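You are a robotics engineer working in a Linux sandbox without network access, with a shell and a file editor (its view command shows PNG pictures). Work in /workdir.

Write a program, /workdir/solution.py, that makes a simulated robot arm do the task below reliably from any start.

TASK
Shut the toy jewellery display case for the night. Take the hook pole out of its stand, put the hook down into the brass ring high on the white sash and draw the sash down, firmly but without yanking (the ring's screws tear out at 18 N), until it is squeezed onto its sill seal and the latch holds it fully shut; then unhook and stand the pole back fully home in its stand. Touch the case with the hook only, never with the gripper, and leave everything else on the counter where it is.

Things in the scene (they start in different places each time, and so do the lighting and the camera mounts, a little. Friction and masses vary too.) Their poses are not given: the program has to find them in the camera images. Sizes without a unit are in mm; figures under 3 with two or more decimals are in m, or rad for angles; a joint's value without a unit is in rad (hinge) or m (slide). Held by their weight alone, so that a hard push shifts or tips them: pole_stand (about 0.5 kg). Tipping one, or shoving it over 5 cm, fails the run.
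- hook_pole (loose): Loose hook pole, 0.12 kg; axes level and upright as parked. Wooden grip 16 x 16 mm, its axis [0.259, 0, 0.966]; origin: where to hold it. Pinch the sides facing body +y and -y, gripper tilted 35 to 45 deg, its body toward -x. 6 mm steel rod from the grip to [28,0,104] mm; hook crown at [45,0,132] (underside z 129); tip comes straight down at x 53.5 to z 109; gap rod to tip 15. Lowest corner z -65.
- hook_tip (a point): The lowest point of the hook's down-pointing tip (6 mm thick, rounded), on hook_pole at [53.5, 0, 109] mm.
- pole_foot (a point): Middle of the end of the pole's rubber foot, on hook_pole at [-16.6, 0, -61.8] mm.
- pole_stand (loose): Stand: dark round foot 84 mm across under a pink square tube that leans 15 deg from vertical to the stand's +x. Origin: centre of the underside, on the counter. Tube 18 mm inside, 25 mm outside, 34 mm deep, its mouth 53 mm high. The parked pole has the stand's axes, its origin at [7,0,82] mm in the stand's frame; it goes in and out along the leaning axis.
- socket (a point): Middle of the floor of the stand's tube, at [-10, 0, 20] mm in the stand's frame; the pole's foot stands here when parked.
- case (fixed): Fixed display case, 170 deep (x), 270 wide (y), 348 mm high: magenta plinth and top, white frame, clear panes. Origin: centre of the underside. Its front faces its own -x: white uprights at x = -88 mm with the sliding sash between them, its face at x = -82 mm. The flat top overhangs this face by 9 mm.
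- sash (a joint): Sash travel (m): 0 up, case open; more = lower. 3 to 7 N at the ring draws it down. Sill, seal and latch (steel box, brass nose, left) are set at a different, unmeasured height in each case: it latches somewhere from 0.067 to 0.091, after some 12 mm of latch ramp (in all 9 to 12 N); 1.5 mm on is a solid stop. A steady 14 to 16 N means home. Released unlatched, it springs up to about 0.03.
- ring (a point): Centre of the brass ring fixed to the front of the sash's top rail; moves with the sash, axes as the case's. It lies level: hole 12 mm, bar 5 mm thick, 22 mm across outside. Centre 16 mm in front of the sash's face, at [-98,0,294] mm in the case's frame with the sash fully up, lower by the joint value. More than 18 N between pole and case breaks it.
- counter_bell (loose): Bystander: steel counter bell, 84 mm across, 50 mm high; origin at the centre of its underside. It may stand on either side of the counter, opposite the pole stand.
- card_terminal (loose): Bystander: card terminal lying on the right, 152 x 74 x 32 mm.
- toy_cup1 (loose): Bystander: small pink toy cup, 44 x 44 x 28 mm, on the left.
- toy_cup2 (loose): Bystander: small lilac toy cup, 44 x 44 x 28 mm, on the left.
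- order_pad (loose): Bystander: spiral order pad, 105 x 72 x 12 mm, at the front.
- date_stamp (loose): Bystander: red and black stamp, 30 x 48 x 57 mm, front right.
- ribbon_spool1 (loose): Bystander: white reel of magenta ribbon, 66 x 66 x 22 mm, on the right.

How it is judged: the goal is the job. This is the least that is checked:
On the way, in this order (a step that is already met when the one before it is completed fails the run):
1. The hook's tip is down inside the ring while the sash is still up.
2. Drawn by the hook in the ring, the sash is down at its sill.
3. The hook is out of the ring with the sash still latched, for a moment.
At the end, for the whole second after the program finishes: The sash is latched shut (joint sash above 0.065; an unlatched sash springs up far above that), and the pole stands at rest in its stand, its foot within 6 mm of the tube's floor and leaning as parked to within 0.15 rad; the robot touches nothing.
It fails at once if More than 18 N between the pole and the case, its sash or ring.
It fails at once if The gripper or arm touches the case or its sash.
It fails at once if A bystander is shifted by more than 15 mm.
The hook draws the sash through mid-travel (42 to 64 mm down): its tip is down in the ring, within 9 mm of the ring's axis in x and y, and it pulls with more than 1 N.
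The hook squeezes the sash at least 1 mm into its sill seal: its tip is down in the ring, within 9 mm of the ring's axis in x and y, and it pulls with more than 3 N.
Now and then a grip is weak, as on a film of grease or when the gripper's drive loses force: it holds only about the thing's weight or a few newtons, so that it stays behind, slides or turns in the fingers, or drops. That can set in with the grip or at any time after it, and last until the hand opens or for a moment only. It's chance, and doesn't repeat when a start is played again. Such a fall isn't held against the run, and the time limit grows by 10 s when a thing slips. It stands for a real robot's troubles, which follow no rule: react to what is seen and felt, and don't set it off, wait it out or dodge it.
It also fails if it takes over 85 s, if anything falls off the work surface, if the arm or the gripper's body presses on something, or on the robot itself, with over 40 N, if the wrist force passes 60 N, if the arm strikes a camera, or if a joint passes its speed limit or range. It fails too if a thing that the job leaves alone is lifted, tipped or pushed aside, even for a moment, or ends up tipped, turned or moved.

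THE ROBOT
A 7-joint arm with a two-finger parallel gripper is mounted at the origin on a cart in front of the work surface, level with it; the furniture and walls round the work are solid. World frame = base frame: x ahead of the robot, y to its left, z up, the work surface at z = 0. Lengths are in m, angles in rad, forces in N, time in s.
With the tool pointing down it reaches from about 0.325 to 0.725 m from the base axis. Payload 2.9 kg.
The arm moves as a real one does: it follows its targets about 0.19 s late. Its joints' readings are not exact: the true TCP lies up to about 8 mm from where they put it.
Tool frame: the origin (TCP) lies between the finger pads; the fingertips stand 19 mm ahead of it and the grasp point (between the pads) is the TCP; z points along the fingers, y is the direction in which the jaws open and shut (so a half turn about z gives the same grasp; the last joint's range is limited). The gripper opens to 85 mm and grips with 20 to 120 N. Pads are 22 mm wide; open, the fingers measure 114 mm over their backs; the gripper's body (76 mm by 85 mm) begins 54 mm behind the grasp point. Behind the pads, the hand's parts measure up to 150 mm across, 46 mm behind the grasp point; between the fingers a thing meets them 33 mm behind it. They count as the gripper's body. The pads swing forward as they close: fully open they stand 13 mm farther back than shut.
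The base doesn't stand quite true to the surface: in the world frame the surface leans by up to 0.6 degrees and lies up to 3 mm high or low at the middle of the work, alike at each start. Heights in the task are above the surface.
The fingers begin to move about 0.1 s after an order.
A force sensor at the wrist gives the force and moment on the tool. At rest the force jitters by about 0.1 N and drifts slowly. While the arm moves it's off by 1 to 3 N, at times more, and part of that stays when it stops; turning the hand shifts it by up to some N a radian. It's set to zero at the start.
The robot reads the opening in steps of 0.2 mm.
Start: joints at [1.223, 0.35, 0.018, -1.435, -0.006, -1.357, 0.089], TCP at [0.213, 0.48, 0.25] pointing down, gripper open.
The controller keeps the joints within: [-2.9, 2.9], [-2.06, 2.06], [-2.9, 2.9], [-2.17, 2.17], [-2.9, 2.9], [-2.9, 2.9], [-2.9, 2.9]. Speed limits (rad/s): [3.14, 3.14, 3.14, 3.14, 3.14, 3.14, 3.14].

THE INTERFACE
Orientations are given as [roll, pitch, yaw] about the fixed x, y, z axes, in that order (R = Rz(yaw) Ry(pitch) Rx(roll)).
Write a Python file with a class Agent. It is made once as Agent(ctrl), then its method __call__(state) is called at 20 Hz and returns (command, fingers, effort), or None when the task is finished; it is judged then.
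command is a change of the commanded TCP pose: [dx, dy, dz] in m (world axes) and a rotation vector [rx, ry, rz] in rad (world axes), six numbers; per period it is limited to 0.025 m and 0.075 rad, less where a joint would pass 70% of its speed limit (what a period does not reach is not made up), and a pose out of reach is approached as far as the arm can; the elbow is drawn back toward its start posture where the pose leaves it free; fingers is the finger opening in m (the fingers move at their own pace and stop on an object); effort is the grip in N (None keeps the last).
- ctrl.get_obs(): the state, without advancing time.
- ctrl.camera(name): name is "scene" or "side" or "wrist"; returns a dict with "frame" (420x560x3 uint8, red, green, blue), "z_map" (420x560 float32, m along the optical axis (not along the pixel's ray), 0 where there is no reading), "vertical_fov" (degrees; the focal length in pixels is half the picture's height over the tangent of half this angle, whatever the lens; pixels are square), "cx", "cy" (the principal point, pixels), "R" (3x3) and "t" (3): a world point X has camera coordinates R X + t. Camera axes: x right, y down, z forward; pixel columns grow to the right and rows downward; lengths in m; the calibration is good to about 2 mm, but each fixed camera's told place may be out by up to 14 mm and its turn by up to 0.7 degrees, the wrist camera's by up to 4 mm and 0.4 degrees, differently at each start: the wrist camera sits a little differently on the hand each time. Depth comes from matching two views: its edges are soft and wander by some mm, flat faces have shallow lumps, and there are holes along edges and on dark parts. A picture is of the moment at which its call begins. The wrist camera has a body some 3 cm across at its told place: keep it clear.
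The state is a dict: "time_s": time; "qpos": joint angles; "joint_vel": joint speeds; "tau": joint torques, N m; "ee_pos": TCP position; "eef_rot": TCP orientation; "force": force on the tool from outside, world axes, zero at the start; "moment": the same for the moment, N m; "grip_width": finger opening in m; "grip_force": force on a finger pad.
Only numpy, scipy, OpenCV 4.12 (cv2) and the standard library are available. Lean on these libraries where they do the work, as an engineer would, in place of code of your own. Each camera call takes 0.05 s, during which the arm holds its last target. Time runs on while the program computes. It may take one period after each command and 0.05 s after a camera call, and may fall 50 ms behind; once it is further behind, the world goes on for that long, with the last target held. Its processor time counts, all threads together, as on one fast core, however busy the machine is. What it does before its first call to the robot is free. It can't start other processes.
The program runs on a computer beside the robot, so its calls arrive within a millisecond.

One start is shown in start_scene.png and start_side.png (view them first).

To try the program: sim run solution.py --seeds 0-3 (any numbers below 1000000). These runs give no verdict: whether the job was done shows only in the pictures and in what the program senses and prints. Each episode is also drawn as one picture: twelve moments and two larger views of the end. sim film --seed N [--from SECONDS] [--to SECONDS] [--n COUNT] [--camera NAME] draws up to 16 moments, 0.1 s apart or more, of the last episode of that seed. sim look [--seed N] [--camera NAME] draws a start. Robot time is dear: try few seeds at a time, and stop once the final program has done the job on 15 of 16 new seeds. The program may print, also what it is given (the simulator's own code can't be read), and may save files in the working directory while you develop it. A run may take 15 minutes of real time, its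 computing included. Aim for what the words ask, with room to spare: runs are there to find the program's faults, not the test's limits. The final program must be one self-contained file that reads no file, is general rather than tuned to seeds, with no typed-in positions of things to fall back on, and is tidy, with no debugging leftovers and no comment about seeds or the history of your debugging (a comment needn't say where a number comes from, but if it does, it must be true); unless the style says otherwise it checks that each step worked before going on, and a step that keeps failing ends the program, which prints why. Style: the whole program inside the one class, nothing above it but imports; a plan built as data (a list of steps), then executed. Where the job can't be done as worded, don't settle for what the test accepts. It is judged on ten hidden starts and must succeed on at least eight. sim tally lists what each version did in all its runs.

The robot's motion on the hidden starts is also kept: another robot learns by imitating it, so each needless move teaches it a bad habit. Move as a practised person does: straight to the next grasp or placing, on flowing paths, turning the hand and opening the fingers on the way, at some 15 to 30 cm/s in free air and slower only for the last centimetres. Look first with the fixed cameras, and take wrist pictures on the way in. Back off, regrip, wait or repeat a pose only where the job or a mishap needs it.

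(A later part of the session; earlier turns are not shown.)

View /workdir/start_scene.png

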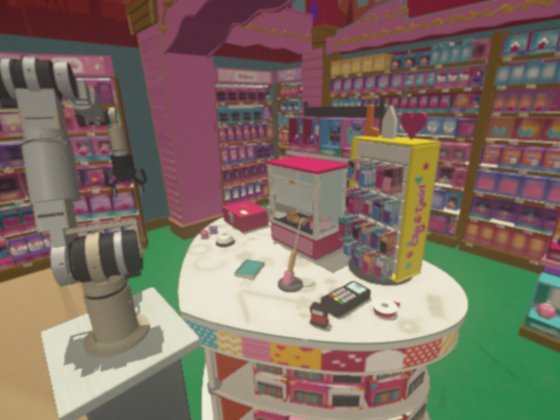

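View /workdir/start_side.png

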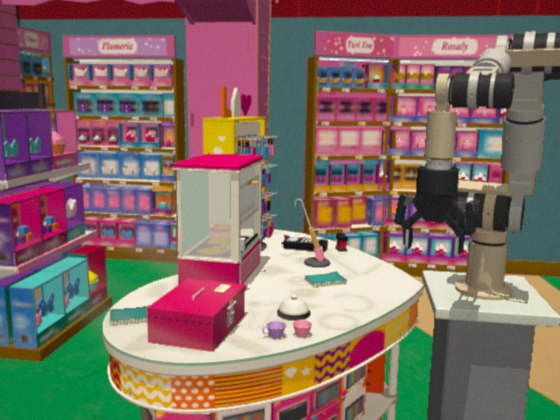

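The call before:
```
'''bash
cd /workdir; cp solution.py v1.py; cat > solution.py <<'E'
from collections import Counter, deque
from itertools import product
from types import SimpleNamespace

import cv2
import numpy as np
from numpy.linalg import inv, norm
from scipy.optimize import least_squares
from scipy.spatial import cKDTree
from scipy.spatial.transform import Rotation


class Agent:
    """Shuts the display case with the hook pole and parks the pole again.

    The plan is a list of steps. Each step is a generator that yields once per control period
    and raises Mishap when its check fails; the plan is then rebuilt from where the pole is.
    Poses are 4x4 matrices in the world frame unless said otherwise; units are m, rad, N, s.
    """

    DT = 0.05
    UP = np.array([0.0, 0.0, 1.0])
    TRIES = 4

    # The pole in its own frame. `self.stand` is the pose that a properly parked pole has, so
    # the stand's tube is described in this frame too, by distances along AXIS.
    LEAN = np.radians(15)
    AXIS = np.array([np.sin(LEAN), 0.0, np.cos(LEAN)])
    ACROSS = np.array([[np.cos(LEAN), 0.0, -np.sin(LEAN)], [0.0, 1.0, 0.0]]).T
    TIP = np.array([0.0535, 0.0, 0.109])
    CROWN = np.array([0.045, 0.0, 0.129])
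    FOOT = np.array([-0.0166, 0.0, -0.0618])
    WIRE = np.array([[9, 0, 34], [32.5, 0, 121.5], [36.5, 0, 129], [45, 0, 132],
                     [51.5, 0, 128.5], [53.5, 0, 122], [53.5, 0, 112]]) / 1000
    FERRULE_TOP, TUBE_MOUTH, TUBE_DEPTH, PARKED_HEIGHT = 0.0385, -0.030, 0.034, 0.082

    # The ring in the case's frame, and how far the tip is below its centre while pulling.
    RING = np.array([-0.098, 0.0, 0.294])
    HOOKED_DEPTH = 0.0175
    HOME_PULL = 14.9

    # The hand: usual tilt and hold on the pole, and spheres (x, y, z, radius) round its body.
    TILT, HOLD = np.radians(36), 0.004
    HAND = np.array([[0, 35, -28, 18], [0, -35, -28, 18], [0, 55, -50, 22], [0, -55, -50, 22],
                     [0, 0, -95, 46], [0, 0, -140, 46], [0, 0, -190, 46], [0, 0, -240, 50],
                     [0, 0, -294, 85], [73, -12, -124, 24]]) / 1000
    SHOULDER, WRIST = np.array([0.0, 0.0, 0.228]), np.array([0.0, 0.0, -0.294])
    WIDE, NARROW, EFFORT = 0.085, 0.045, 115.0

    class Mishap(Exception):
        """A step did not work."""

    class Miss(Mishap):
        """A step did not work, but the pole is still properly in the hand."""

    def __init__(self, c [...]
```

```text
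seed 1: stopped at 44.33 s: the program stopped with an error, or used up its computing time (44.33 s, 1.52 s of it while the program computed)
  peaks (forces smoothed over 0.04 s; joint_speed as a share of its limit): {'wrist_N': 13.58, 'joint_speed': 0.7}
  printed:
    Traceback (most recent call last):
      File "/workdir/dev.py", line 1041, in __call__
        pickle.dump((s.log,s.pics,s.notes),open('/workdir/data/run_%s.pkl'%key,'wb')); print('saved',key)
        ~~~~~~~~~~~^^^^^^^^^^^^^^^^^^^^^^^^^^^^^^^^^^^^^^^^^^^^^^^^^^^^^^^^^^^^^^^^^^
    OSError: [Errno 27] File too large
    0.25 case [720.   83.9   0. ] [0.  0.  8.2] 0 pic 2 cpu 11
    0.25 pole [ 486.2 -196.2   82. ] [0. 0. 0.] 0 pic 2 cpu 15
    3.30 rough [ 492.3 -183.9   88.3] [0.  4.  1.9] 0.98 pic 3 cpu 63
    3.70 stand [ 487.2 -183.7   87.4] [0.  0.  1.4] [  0.99 289.   143.  ] pic 4 cpu 43
    3.70 parked [ 492.7 -184.6   88.8] [-0.6  4.1  1.3] 0.99 pic 4 cpu 63
    4.90 held [-0.5 -0.8 -0.4] [-0.4  0.2  1. ] [0.99 2.31] pic 5 cpu 27
    5.0 s, draw_out: bumped into something
    6.00 search [ 492.5 -184.2   89. ] [-0.9  4.1 -0.2] 0.78 pic 6 cpu 142
    6.00 found on stand [ 492.5 -184.2   89. ] [-1.   4.1 -0.3] 0 pic 6 cpu 154
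    6.00 foot [ 0.9 -1.1  2.9] [0. 0. 0.] 0 pic 6 cpu 154
    6.76 again [ 492.3 -183.9   88.7] [-0.9  4.1 -0.9] 0.99 pic 7 cpu 35
    6.76 stand [ 487.  -184.1   87.3] [0.  0.  1.4] [  0.98 299.   156.  ] pic 7 cpu 83
    8.96 held [ 2.3 -0.5  0.5] [-0.4  0.9  0.3] [1.   3.71] pic 9 cpu 50
    9.71 held [ 2.2 -0.5  0.3] [-0.4  1.1  0.7] [0.99 3.82] pic 10 cpu 35
    10.26 held [ 2.3 -0.6  0.5] [-0.3  1.1  1. ] [0.99 3.88] pic 11 cpu 27
    10.26 ring [627.4  75.  297.5] [0.  0.  8.2] [  1. 204.] pic 11 cpu 37
    10.66 held [ 2.4 -0.6  0.7] [-0.4  1.   0.8] [1.   3.96] pic 12 cpu 30
    10.66 ring [627.4  75.1 297.3] [0.  0.  8.2] [  1. 220.] pic 12 cpu 42
    11.41 held [ 2.3 -0.6  0.6] [-0.2  1.1  1.4] [1.   3.89] pic 13 cpu 35
    11.96 bearing -0.0038
    12.01 held [ 2.3 -1.   0.6] [-0.5  1.1  1.8] [1.   4.01] pic 14 cpu 38
    12.5 s, hook_ring: the tip did not go into the ring
    12.96 held [ 2.4 -0.7  0.6] [-0.2  1.   1.6] [1.   3.95] pic 15 cpu 23
    13.06 held [2.4 0.4 0.9] [0.4 1.  1.1] [1.   3.94] pic 16 cpu 31
    13.46 held [ 2.2 -0.3  0.5] [-0.1  1.1  0.9] [1.   3.89] pic 17 cpu 27
    13.46 ring [627.5  75.4 293. ] [0.  0.  8.2] [  1. 178.] pic 17 cpu 39
    14.26 held [ 2.2 -0.7  0.5] [-0.3  1.   0.8] [1.   3.83] pic 18 cpu 39
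    14.66 tip [-0.8 -1.2  0.4] [-0.3  0.1 -0.2] 0 pic 18 cpu 56
    14.71 tip [-0.8 -2.3 -0.9] [-0.3  0.1 -0.3] 0 pic 18 cpu 58
    15.41 bearing 0.0153
    16.01 held [ 2.2 -0.5  0.4] [-0.2  1.2  1.2] [0.99 4.05] pic 19 cpu 27
    16.56 held [ 2.3 -0.5  0.4] [-0.5  1.1  0.4] [1.   4.06] pic 20 cpu 110
    17.11 held [ 2.3 -0.4  0.5] [-0.2  1.   0.7] [0.99 3.91] pic 21 cpu 23
    17.66 held [ 2.3 -0.1  0.5] [-0.   0.9  0.8] [0.99 3.6 ] pic 22 cpu 23
    18.21 held [ 2.2 -0.4  0.5] [-0.   0.7  1.1] [1.   3.32] pic 23 cpu 24
    18.76 held [ 2.2 -0.3  0.4] [-0.2  0.8  0.8] [1.   3.41] pic 24 cpu 19
    19.31 held [ 2.3 -0.   0.5] [-0.2  0.7  0.3] [0.99 3.25] pic 25 cpu 23
    20.71 home 0.0821 pull 14.7
    21.91 held [ 2.3 -0.6  0.5] [-0.5  1.1  1.1] [1.   3.96] pic 26 cpu 31
    22.56 held [ 2.3 -1.   0.6] [-0.5  1.1  1.7] [1.   4.07] pic 27 cpu 42
    23.41 held [ 2.3 -0.7  0.5] [-0.4  1.   1.1] [0.99 3.78] pic 28 cpu 35
    23.41 stand [ 487.2 -184.1   87.3] [0.  0.  0.4] [  0.95 209.    96.  ] pic 28 cpu 79
    23.71 held [ 2.2 -0.2  0.3] [-0.   1.1  0.9] [1.   3.86] pic 29 cpu 47
    23.71 stand [ 487.1 -184.3   87.3] [0. 0. 0.] [  1. 167. 102.] pic 29 cpu 87
    24.01 held [ 2.2 -0.9  0.4] [-0.4  1.1  1.7] [1.   3.88] pic 30 cpu 23
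    24.01 stand [ 487.  -184.3   87.2] [ 0.   0.  -0.1] [  0.98 209.   111.  ] pic 30 cpu 51
    24.41 touch 0.0363
    24.4 s, insert: the foot caught on the tube
    24.5 s, insert: bumped into something
    30.29 search [ 548.  -140.8   12.4] [ -90.7   -0.6 -171.7] 0.8 pic 31 cpu 83
    30.29 found on counter [ 548.  -140.3   12.5] [ -90.7   -0.5 -171.7] 0 pic 31 cpu 99
    30.29 foot [ 85.  107.6 -12.4] [0. 0. 0.] 0 pic 31 cpu 99
    33.86 again [ 547.7 -144.    14.5] [ -89.6    0.3 -171.3] 0.98 pic 32 cpu 47
    35.66 held [19.2 -1.5  3.3] [-40.1 -11.7 -79.1] [0.96 3.69] pic 33 cpu 27
    36.21 held [16.9 -1.1  0.6] [-40.4 -11.6 -79.7] [0.99 3.76] pic 34 cpu 31
    39.02 held [15.4 -1.1 -1.1] [-40.5 -11.6 -79.7] [1.   5.98] pic 35 cpu 35
    41.38 held [15.1 -0.  -1.3] [-40.2 -10.9 -79.8] [1.   6.69] pic 36 cpu 43
    41.38 stand [ 487.7 -183.2   87.6] [ 0.  0. -0.] [ 1. 92. 41.] pic 36 cpu 83
    41.67 held [15.2 -0.4 -1.2] [-40.1 -11.  -79.9] [1.   6.56] pic 37 cpu 26
    41.67 stand [ 487.8 -183.8   87.3] [0. 0. 0.] [ 0.87 66.   50.  ] pic 37 cpu 50
    41.98 held [15.4  0.4 -1. ] [-40.1 -10.4 -80.2] [1.   6.82] pic 38 cpu 22
    41.98 stand [ 487.5 -183.9   87.1] [0.  0.  0.4] [  0.84 112.    52.  ] pic 38 cpu 43
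    42.52 foot [ 0.1  0.9 -0. ] [0.2 0.  0.1] 0 pic 38 cpu 76
    42.58 touch 0.0336
    42.6 s, insert: the foot caught on the tube
    42.92 held [15.3 -0.6 -1.3] [-40.6 -10.9 -79.4] [1.   6.46] pic 39 cpu 38
    42.92 stand [ 486.5 -184.8   87.3] [0.  0.  0.3] [  0.88 118.    58.  ] pic 39 cpu 86
    43.27 held [15.5 -0.7 -0.9] [-40.1 -10.9 -79.3] [1. 6.] pic 40 cpu 42
    43.27 stand [ 486.9 -184.4   87.1] [0.  0.  0.4] [ 0.73 66.   27.  ] pic 40 cpu 74
    43.58 held [15.4 -1.  -1. ] [-40.1 -10.9 -78.8] [0.99 5.89] pic 41 cpu 42
    43.58 stand [ 486.4 -184.    87. ] [0.  0.  0.5] [  0.89 116.    61.  ] pic 41 cpu 78
    44.02 foot [ 0.6  4.6 -0.2] [0.3 0.1 0.4] 0 pic 41 cpu 114
    44.08 foot [-0.5  1.8  0.1] [0.2 0.1 0.1] 0 pic 41 cpu 118
    44.12 foot [-1.3 -0.8  0.3] [ 0.1 -0.1 -0.2] 0 pic 41 cpu 122
    44.17 foot [-2.  -2.7  0.5] [ 0.   0.  -0.4] 0 pic 41 cpu 126
    44.33 touch 0.0330
    44.3 s, insert: the foot caught on the tube
    Giving up: insert keeps failing.
seed 2: ran (20.96 s, 0.21 s of it while the program computed)
  peaks (forces smoothed over 0.04 s; joint_speed as a share of its limit): {'wrist_N': 12.43, 'joint_speed': 0.48}
  printed:
    0.27 case [701.4  38.5   0. ] [ 0.   0.  -7.1] 0 pic 2 cpu 7
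    0.27 pole [ 508.4 -165.6   82. ] [0. 0. 0.] 0 pic 2 cpu 7
    3.22 rough [ 508.9 -168.5   86.7] [ -0.3   4.1 -10. ] 0.99 pic 3 cpu 79
    3.62 stand [ 503.9 -166.8   84.8] [  0.    0.  -10.7] [  0.98 289.   149.  ] pic 4 cpu 43
    3.62 parked [ 508.7 -167.9   86.4] [ -0.5   4.2 -10.6] 0.98 pic 4 cpu 67
    6.67 ring [614.9  41.6 275.4] [ 0.   0.  -7.1] [  1. 153.] pic 8 cpu 43
    7.27 ring [614.6  41.8 275.1] [ 0.   0.  -7.1] [  1. 226.] pic 9 cpu 35
    8.42 tip [-0.3 -0.8  0.6] [-0.3  0.2 -0.2] 0 pic 10 cpu 71
    8.47 tip [ 0.1 -1.8 -0.6] [-0.3  0.1 -0.3] 0 pic 10 cpu 74
    9.12 bearing 0.0140
    13.52 home 0.0752 pull 14.2
    16.22 stand [ 503.8 -167.5   84.7] [  0.    0.  -10.8] [  1. 157.  60.] pic 19 cpu 47
    16.52 stand [ 503.6 -167.4   84.7] [  0.    0.  -11.1] [  0.99 170.    75.  ] pic 20 cpu 59
    16.82 stand [ 503.7 -167.4   84.7] [  0.    0.  -11.3] [  0.98 152.    66.  ] pic 21 cpu 47
    17.32 foot [-0.2 -1.6  0.1] [-0.   0.  -0.1] 0 pic 21 cpu 71
    18.52 touch 0.0025
    19.52 search [ 508.2 -167.4   86.4] [-0.2  4.2 -9.6] 0.79 pic 22 cpu 182
    19.52 found on stand [ 508.2 -167.4   86.4] [-0.1  4.2 -9.3] 0 pic 22 cpu 194
    19.52 foot [0.  0.  3.1] [0. 0. 0.] 0 pic 22 cpu 194
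    The sash is latched and the pole is back in its stand.
    saved 7f129f
seed 3: ran (20.47 s, 0.07 s of it while the program computed)
  peaks (forces smoothed over 0.04 s; joint_speed as a share of its limit): {'wrist_N': 14.89, 'joint_speed': 0.58}
  printed:
    0.20 case [694.   28.9   0. ] [0.  0.  1.7] 0 pic 2 cpu 11
    0.20 pole [ 474.1 -190.4   82. ] [0. 0. 0.] 0 pic 2 cpu 11
    3.20 rough [ 478.6 -182.4   88.3] [-0.   2.1  3.8] 0.9 pic 3 cpu 55
    3.60 stand [ 474.  -183.4   89.1] [ 0.   0.  -0.8] [  0.95 299.   171.  ] pic 4 cpu 86
    3.60 parked [ 480.5 -182.6   89.9] [-0.2  4.1 -0.7] 0.99 pic 4 cpu 114
    6.60 ring [606.5  21.6 295.8] [0.  0.  1.7] [  1. 206.] pic 8 cpu 31
    7.05 ring [606.4  21.5 295.1] [0.  0.  1.7] [  1. 254.] pic 9 cpu 58
    8.20 tip [-0.8 -0.3  0.7] [ 0.7 -0.   0.4] 0 pic 10 cpu 70
    8.25 tip [-0.6 -0.2 -0.4] [ 0.7 -0.1  0.5] 0 pic 10 cpu 73
    8.95 bearing 0.0151
    13.20 home 0.0761 pull 15.4
    15.75 stand [ 474.3 -183.4   89. ] [ 0.   0.  -0.8] [  1. 155.  48.] pic 19 cpu 55
    16.10 stand [ 474.2 -183.8   88.7] [ 0.   0.  -0.9] [  0.99 141.    59.  ] pic 20 cpu 67
    16.40 stand [ 474.1 -183.9   88.6] [ 0.  0. -1.] [  0.99 140.    62.  ] pic 21 cpu 55
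    16.90 foot [ 0.3  0.4 -0.1] [ 0.1  0.  -0. ] 0 pic 21 cpu 77
    18.10 touch 0.0025
    19.10 search [ 478.7 -182.4   90.4] [0.3 4.2 2.3] 0.67 pic 22 cpu 95
    19.10 found on stand [ 478.7 -182.4   90.4] [0.3 4.2 2.1] 0 pic 22 cpu 103
    19.10 foot [0.1 0.7 3.3] [0. 0. 0.] 0 pic 22 cpu 103
    The sash is latched and the pole is back in its stand.
    saved f31b26
seed 4: ran (21.04 s, 0.14 s of it while the program computed)
  peaks (forces smoothed over 0.04 s; joint_speed as a share of its limit): {'wrist_N': 12.48, 'joint_speed': 0.54}
  printed:
    0.25 case [737.6  47.4   0. ] [ 0.   0.  -8.3] 0 pic 2 cpu 11
    0.25 pole [ 506.8 -198.3   82. ] [0. 0. 0.] 0 pic 2 cpu 11
    3.35 rough [ 513.6 -186.9   86.3] [0.  4.4 1.2] 1.0 pic 3 cpu 81
    3.75 stand [ 508.4 -186.8   85.7] [0. 0. 0.] [  0.98 298.   142.  ] pic 4 cpu 57
    3.75 parked [ 513.9 -186.6   86.6] [ 0.3  4.1 -0. ] 0.99 pic 4 cpu 71
    5.10 held [-0.4 -0.4  1.1] [-0.8  0.3  0.1] [0.99 5.66] pic 5 cpu 46
    5.60 held [ 1.5 -0.7  1.7] [-0.6  0.1  0.5] [0.99 2.15] pic 6 cpu 43
    6.35 held [ 1.5 -0.2  1.9] [-0.3  0.1  0.2] [0.99 2.4 ] pic 7 cpu 59
    6.95 held [ 1.6 -0.4  1.9] [-0.5 -0.   0.3] [0.99 2.45] pic 8 cpu 43
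    6.95 ring [652.5  61.1 276.9] [ 0.   0.  -8.3] [  1. 145.] pic 8 cpu 55
    7.50 held [1.7 0.3 2.1] [-0.1  0.  -0.2] [0.99 2.95] pic 9 cpu 43
    7.50 ring [653.1  61.2 276.4] [ 0.   0.  -8.3] [  1. 216.] pic 9 cpu 59
    8.25 held [ 1.6 -0.8  2.1] [-0.8  0.1 -0.1] [1.   2.46] pic 10 cpu 42
    8.70 tip [-0.3  0.4 -0.6] [-0.8  0.1  0.1] 0 pic 10 cpu 72
    9.35 bearing 0.0140
    9.95 held [ 1.6 -0.8  2. ] [-0.6  0.2  0.1] [0.99 2.36] pic 11 cpu 49
    10.50 held [ 1.6 -0.8  2. ] [-0.7  0.3  0.3] [0.99 2.28] pic 12 cpu 51
    11.05 held [ 1.6 -0.5  1.9] [-0.4 -0.1  0.5] [0.99 2.61] pic 13 cpu 43
    11.60 held [ 1.7 -0.6  2. ] [-0.5  0.   0.2] [0.99 2.55] pic 14 cpu 27
    12.15 held [ 1.6 -0.5  1.9] [-0.4 -0.4  1.1] [1.   2.82] pic 15 cpu 39
    13.45 home 0.0698 pull 14.2
    14.70 held [ 1.6 -0.4  1.8] [-0.1 -0.   0.8] [0.99 2.48] pic 16 cpu 43
    15.40 held [ 1.5 -0.3  1.9] [-0.3  0.1  0.4] [0.99 2.28] pic 17 cpu 35
    16.30 held [ 1.5 -0.4  1.8] [-0.3  0.1  0.1] [1.   2.27] pic 18 cpu 45
    16.30 stand [ 509.1 -187.6   85.6] [0.  0.  0.1] [  0.99 117.    24.  ] pic 18 cpu 73
    16.60 held [ 1.6 -0.4  2. ] [-0.4  0.   0.1] [0.99 2.5 ] pic 19 cpu 32
    16.60 stand [ 509.4 -187.5   85.8] [0.  0.  0.1] [  0.99 102.    39.  ] pic 19 cpu 56
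    16.90 held [ 1.6 -0.6  1.9] [-0.6  0.   0. ] [0.99 2.47] pic 20 cpu 21
    16.90 stand [ 509.1 -187.7   85.7] [0.  0.  0.1] [ 1. 40. 14.] pic 20 cpu 39
    17.40 foot [-1.1 -3.5  0.3] [ 0.2  0.  -0.7] 0 pic 20 cpu 59
    18.65 touch 0.0020
    19.65 search [ 512.8 -183.6   86.9] [-0.2  4.3 -0.6] 0.66 pic 21 cpu 106
    19.65 found on stand [ 512.8 -183.6   86.9] [-0.2  4.3 -0.7] 0 pic 21 cpu 118
    19.65 foot [-0.9  4.2  2.6] [0. 0. 0.] 0 pic 21 cpu 118
    The sash is latched and the pole is back in its stand.
    saved 30f65e
seed 1 drawn, picture: /workdir/pics/film_21_1.png
seed 2 drawn, picture: /workdir/pics/film_21_2.png
seed 3 drawn, picture: /workdir/pics/film_21_3.png
seed 4 drawn, picture: /workdir/pics/film_21_4.png
4 run
```

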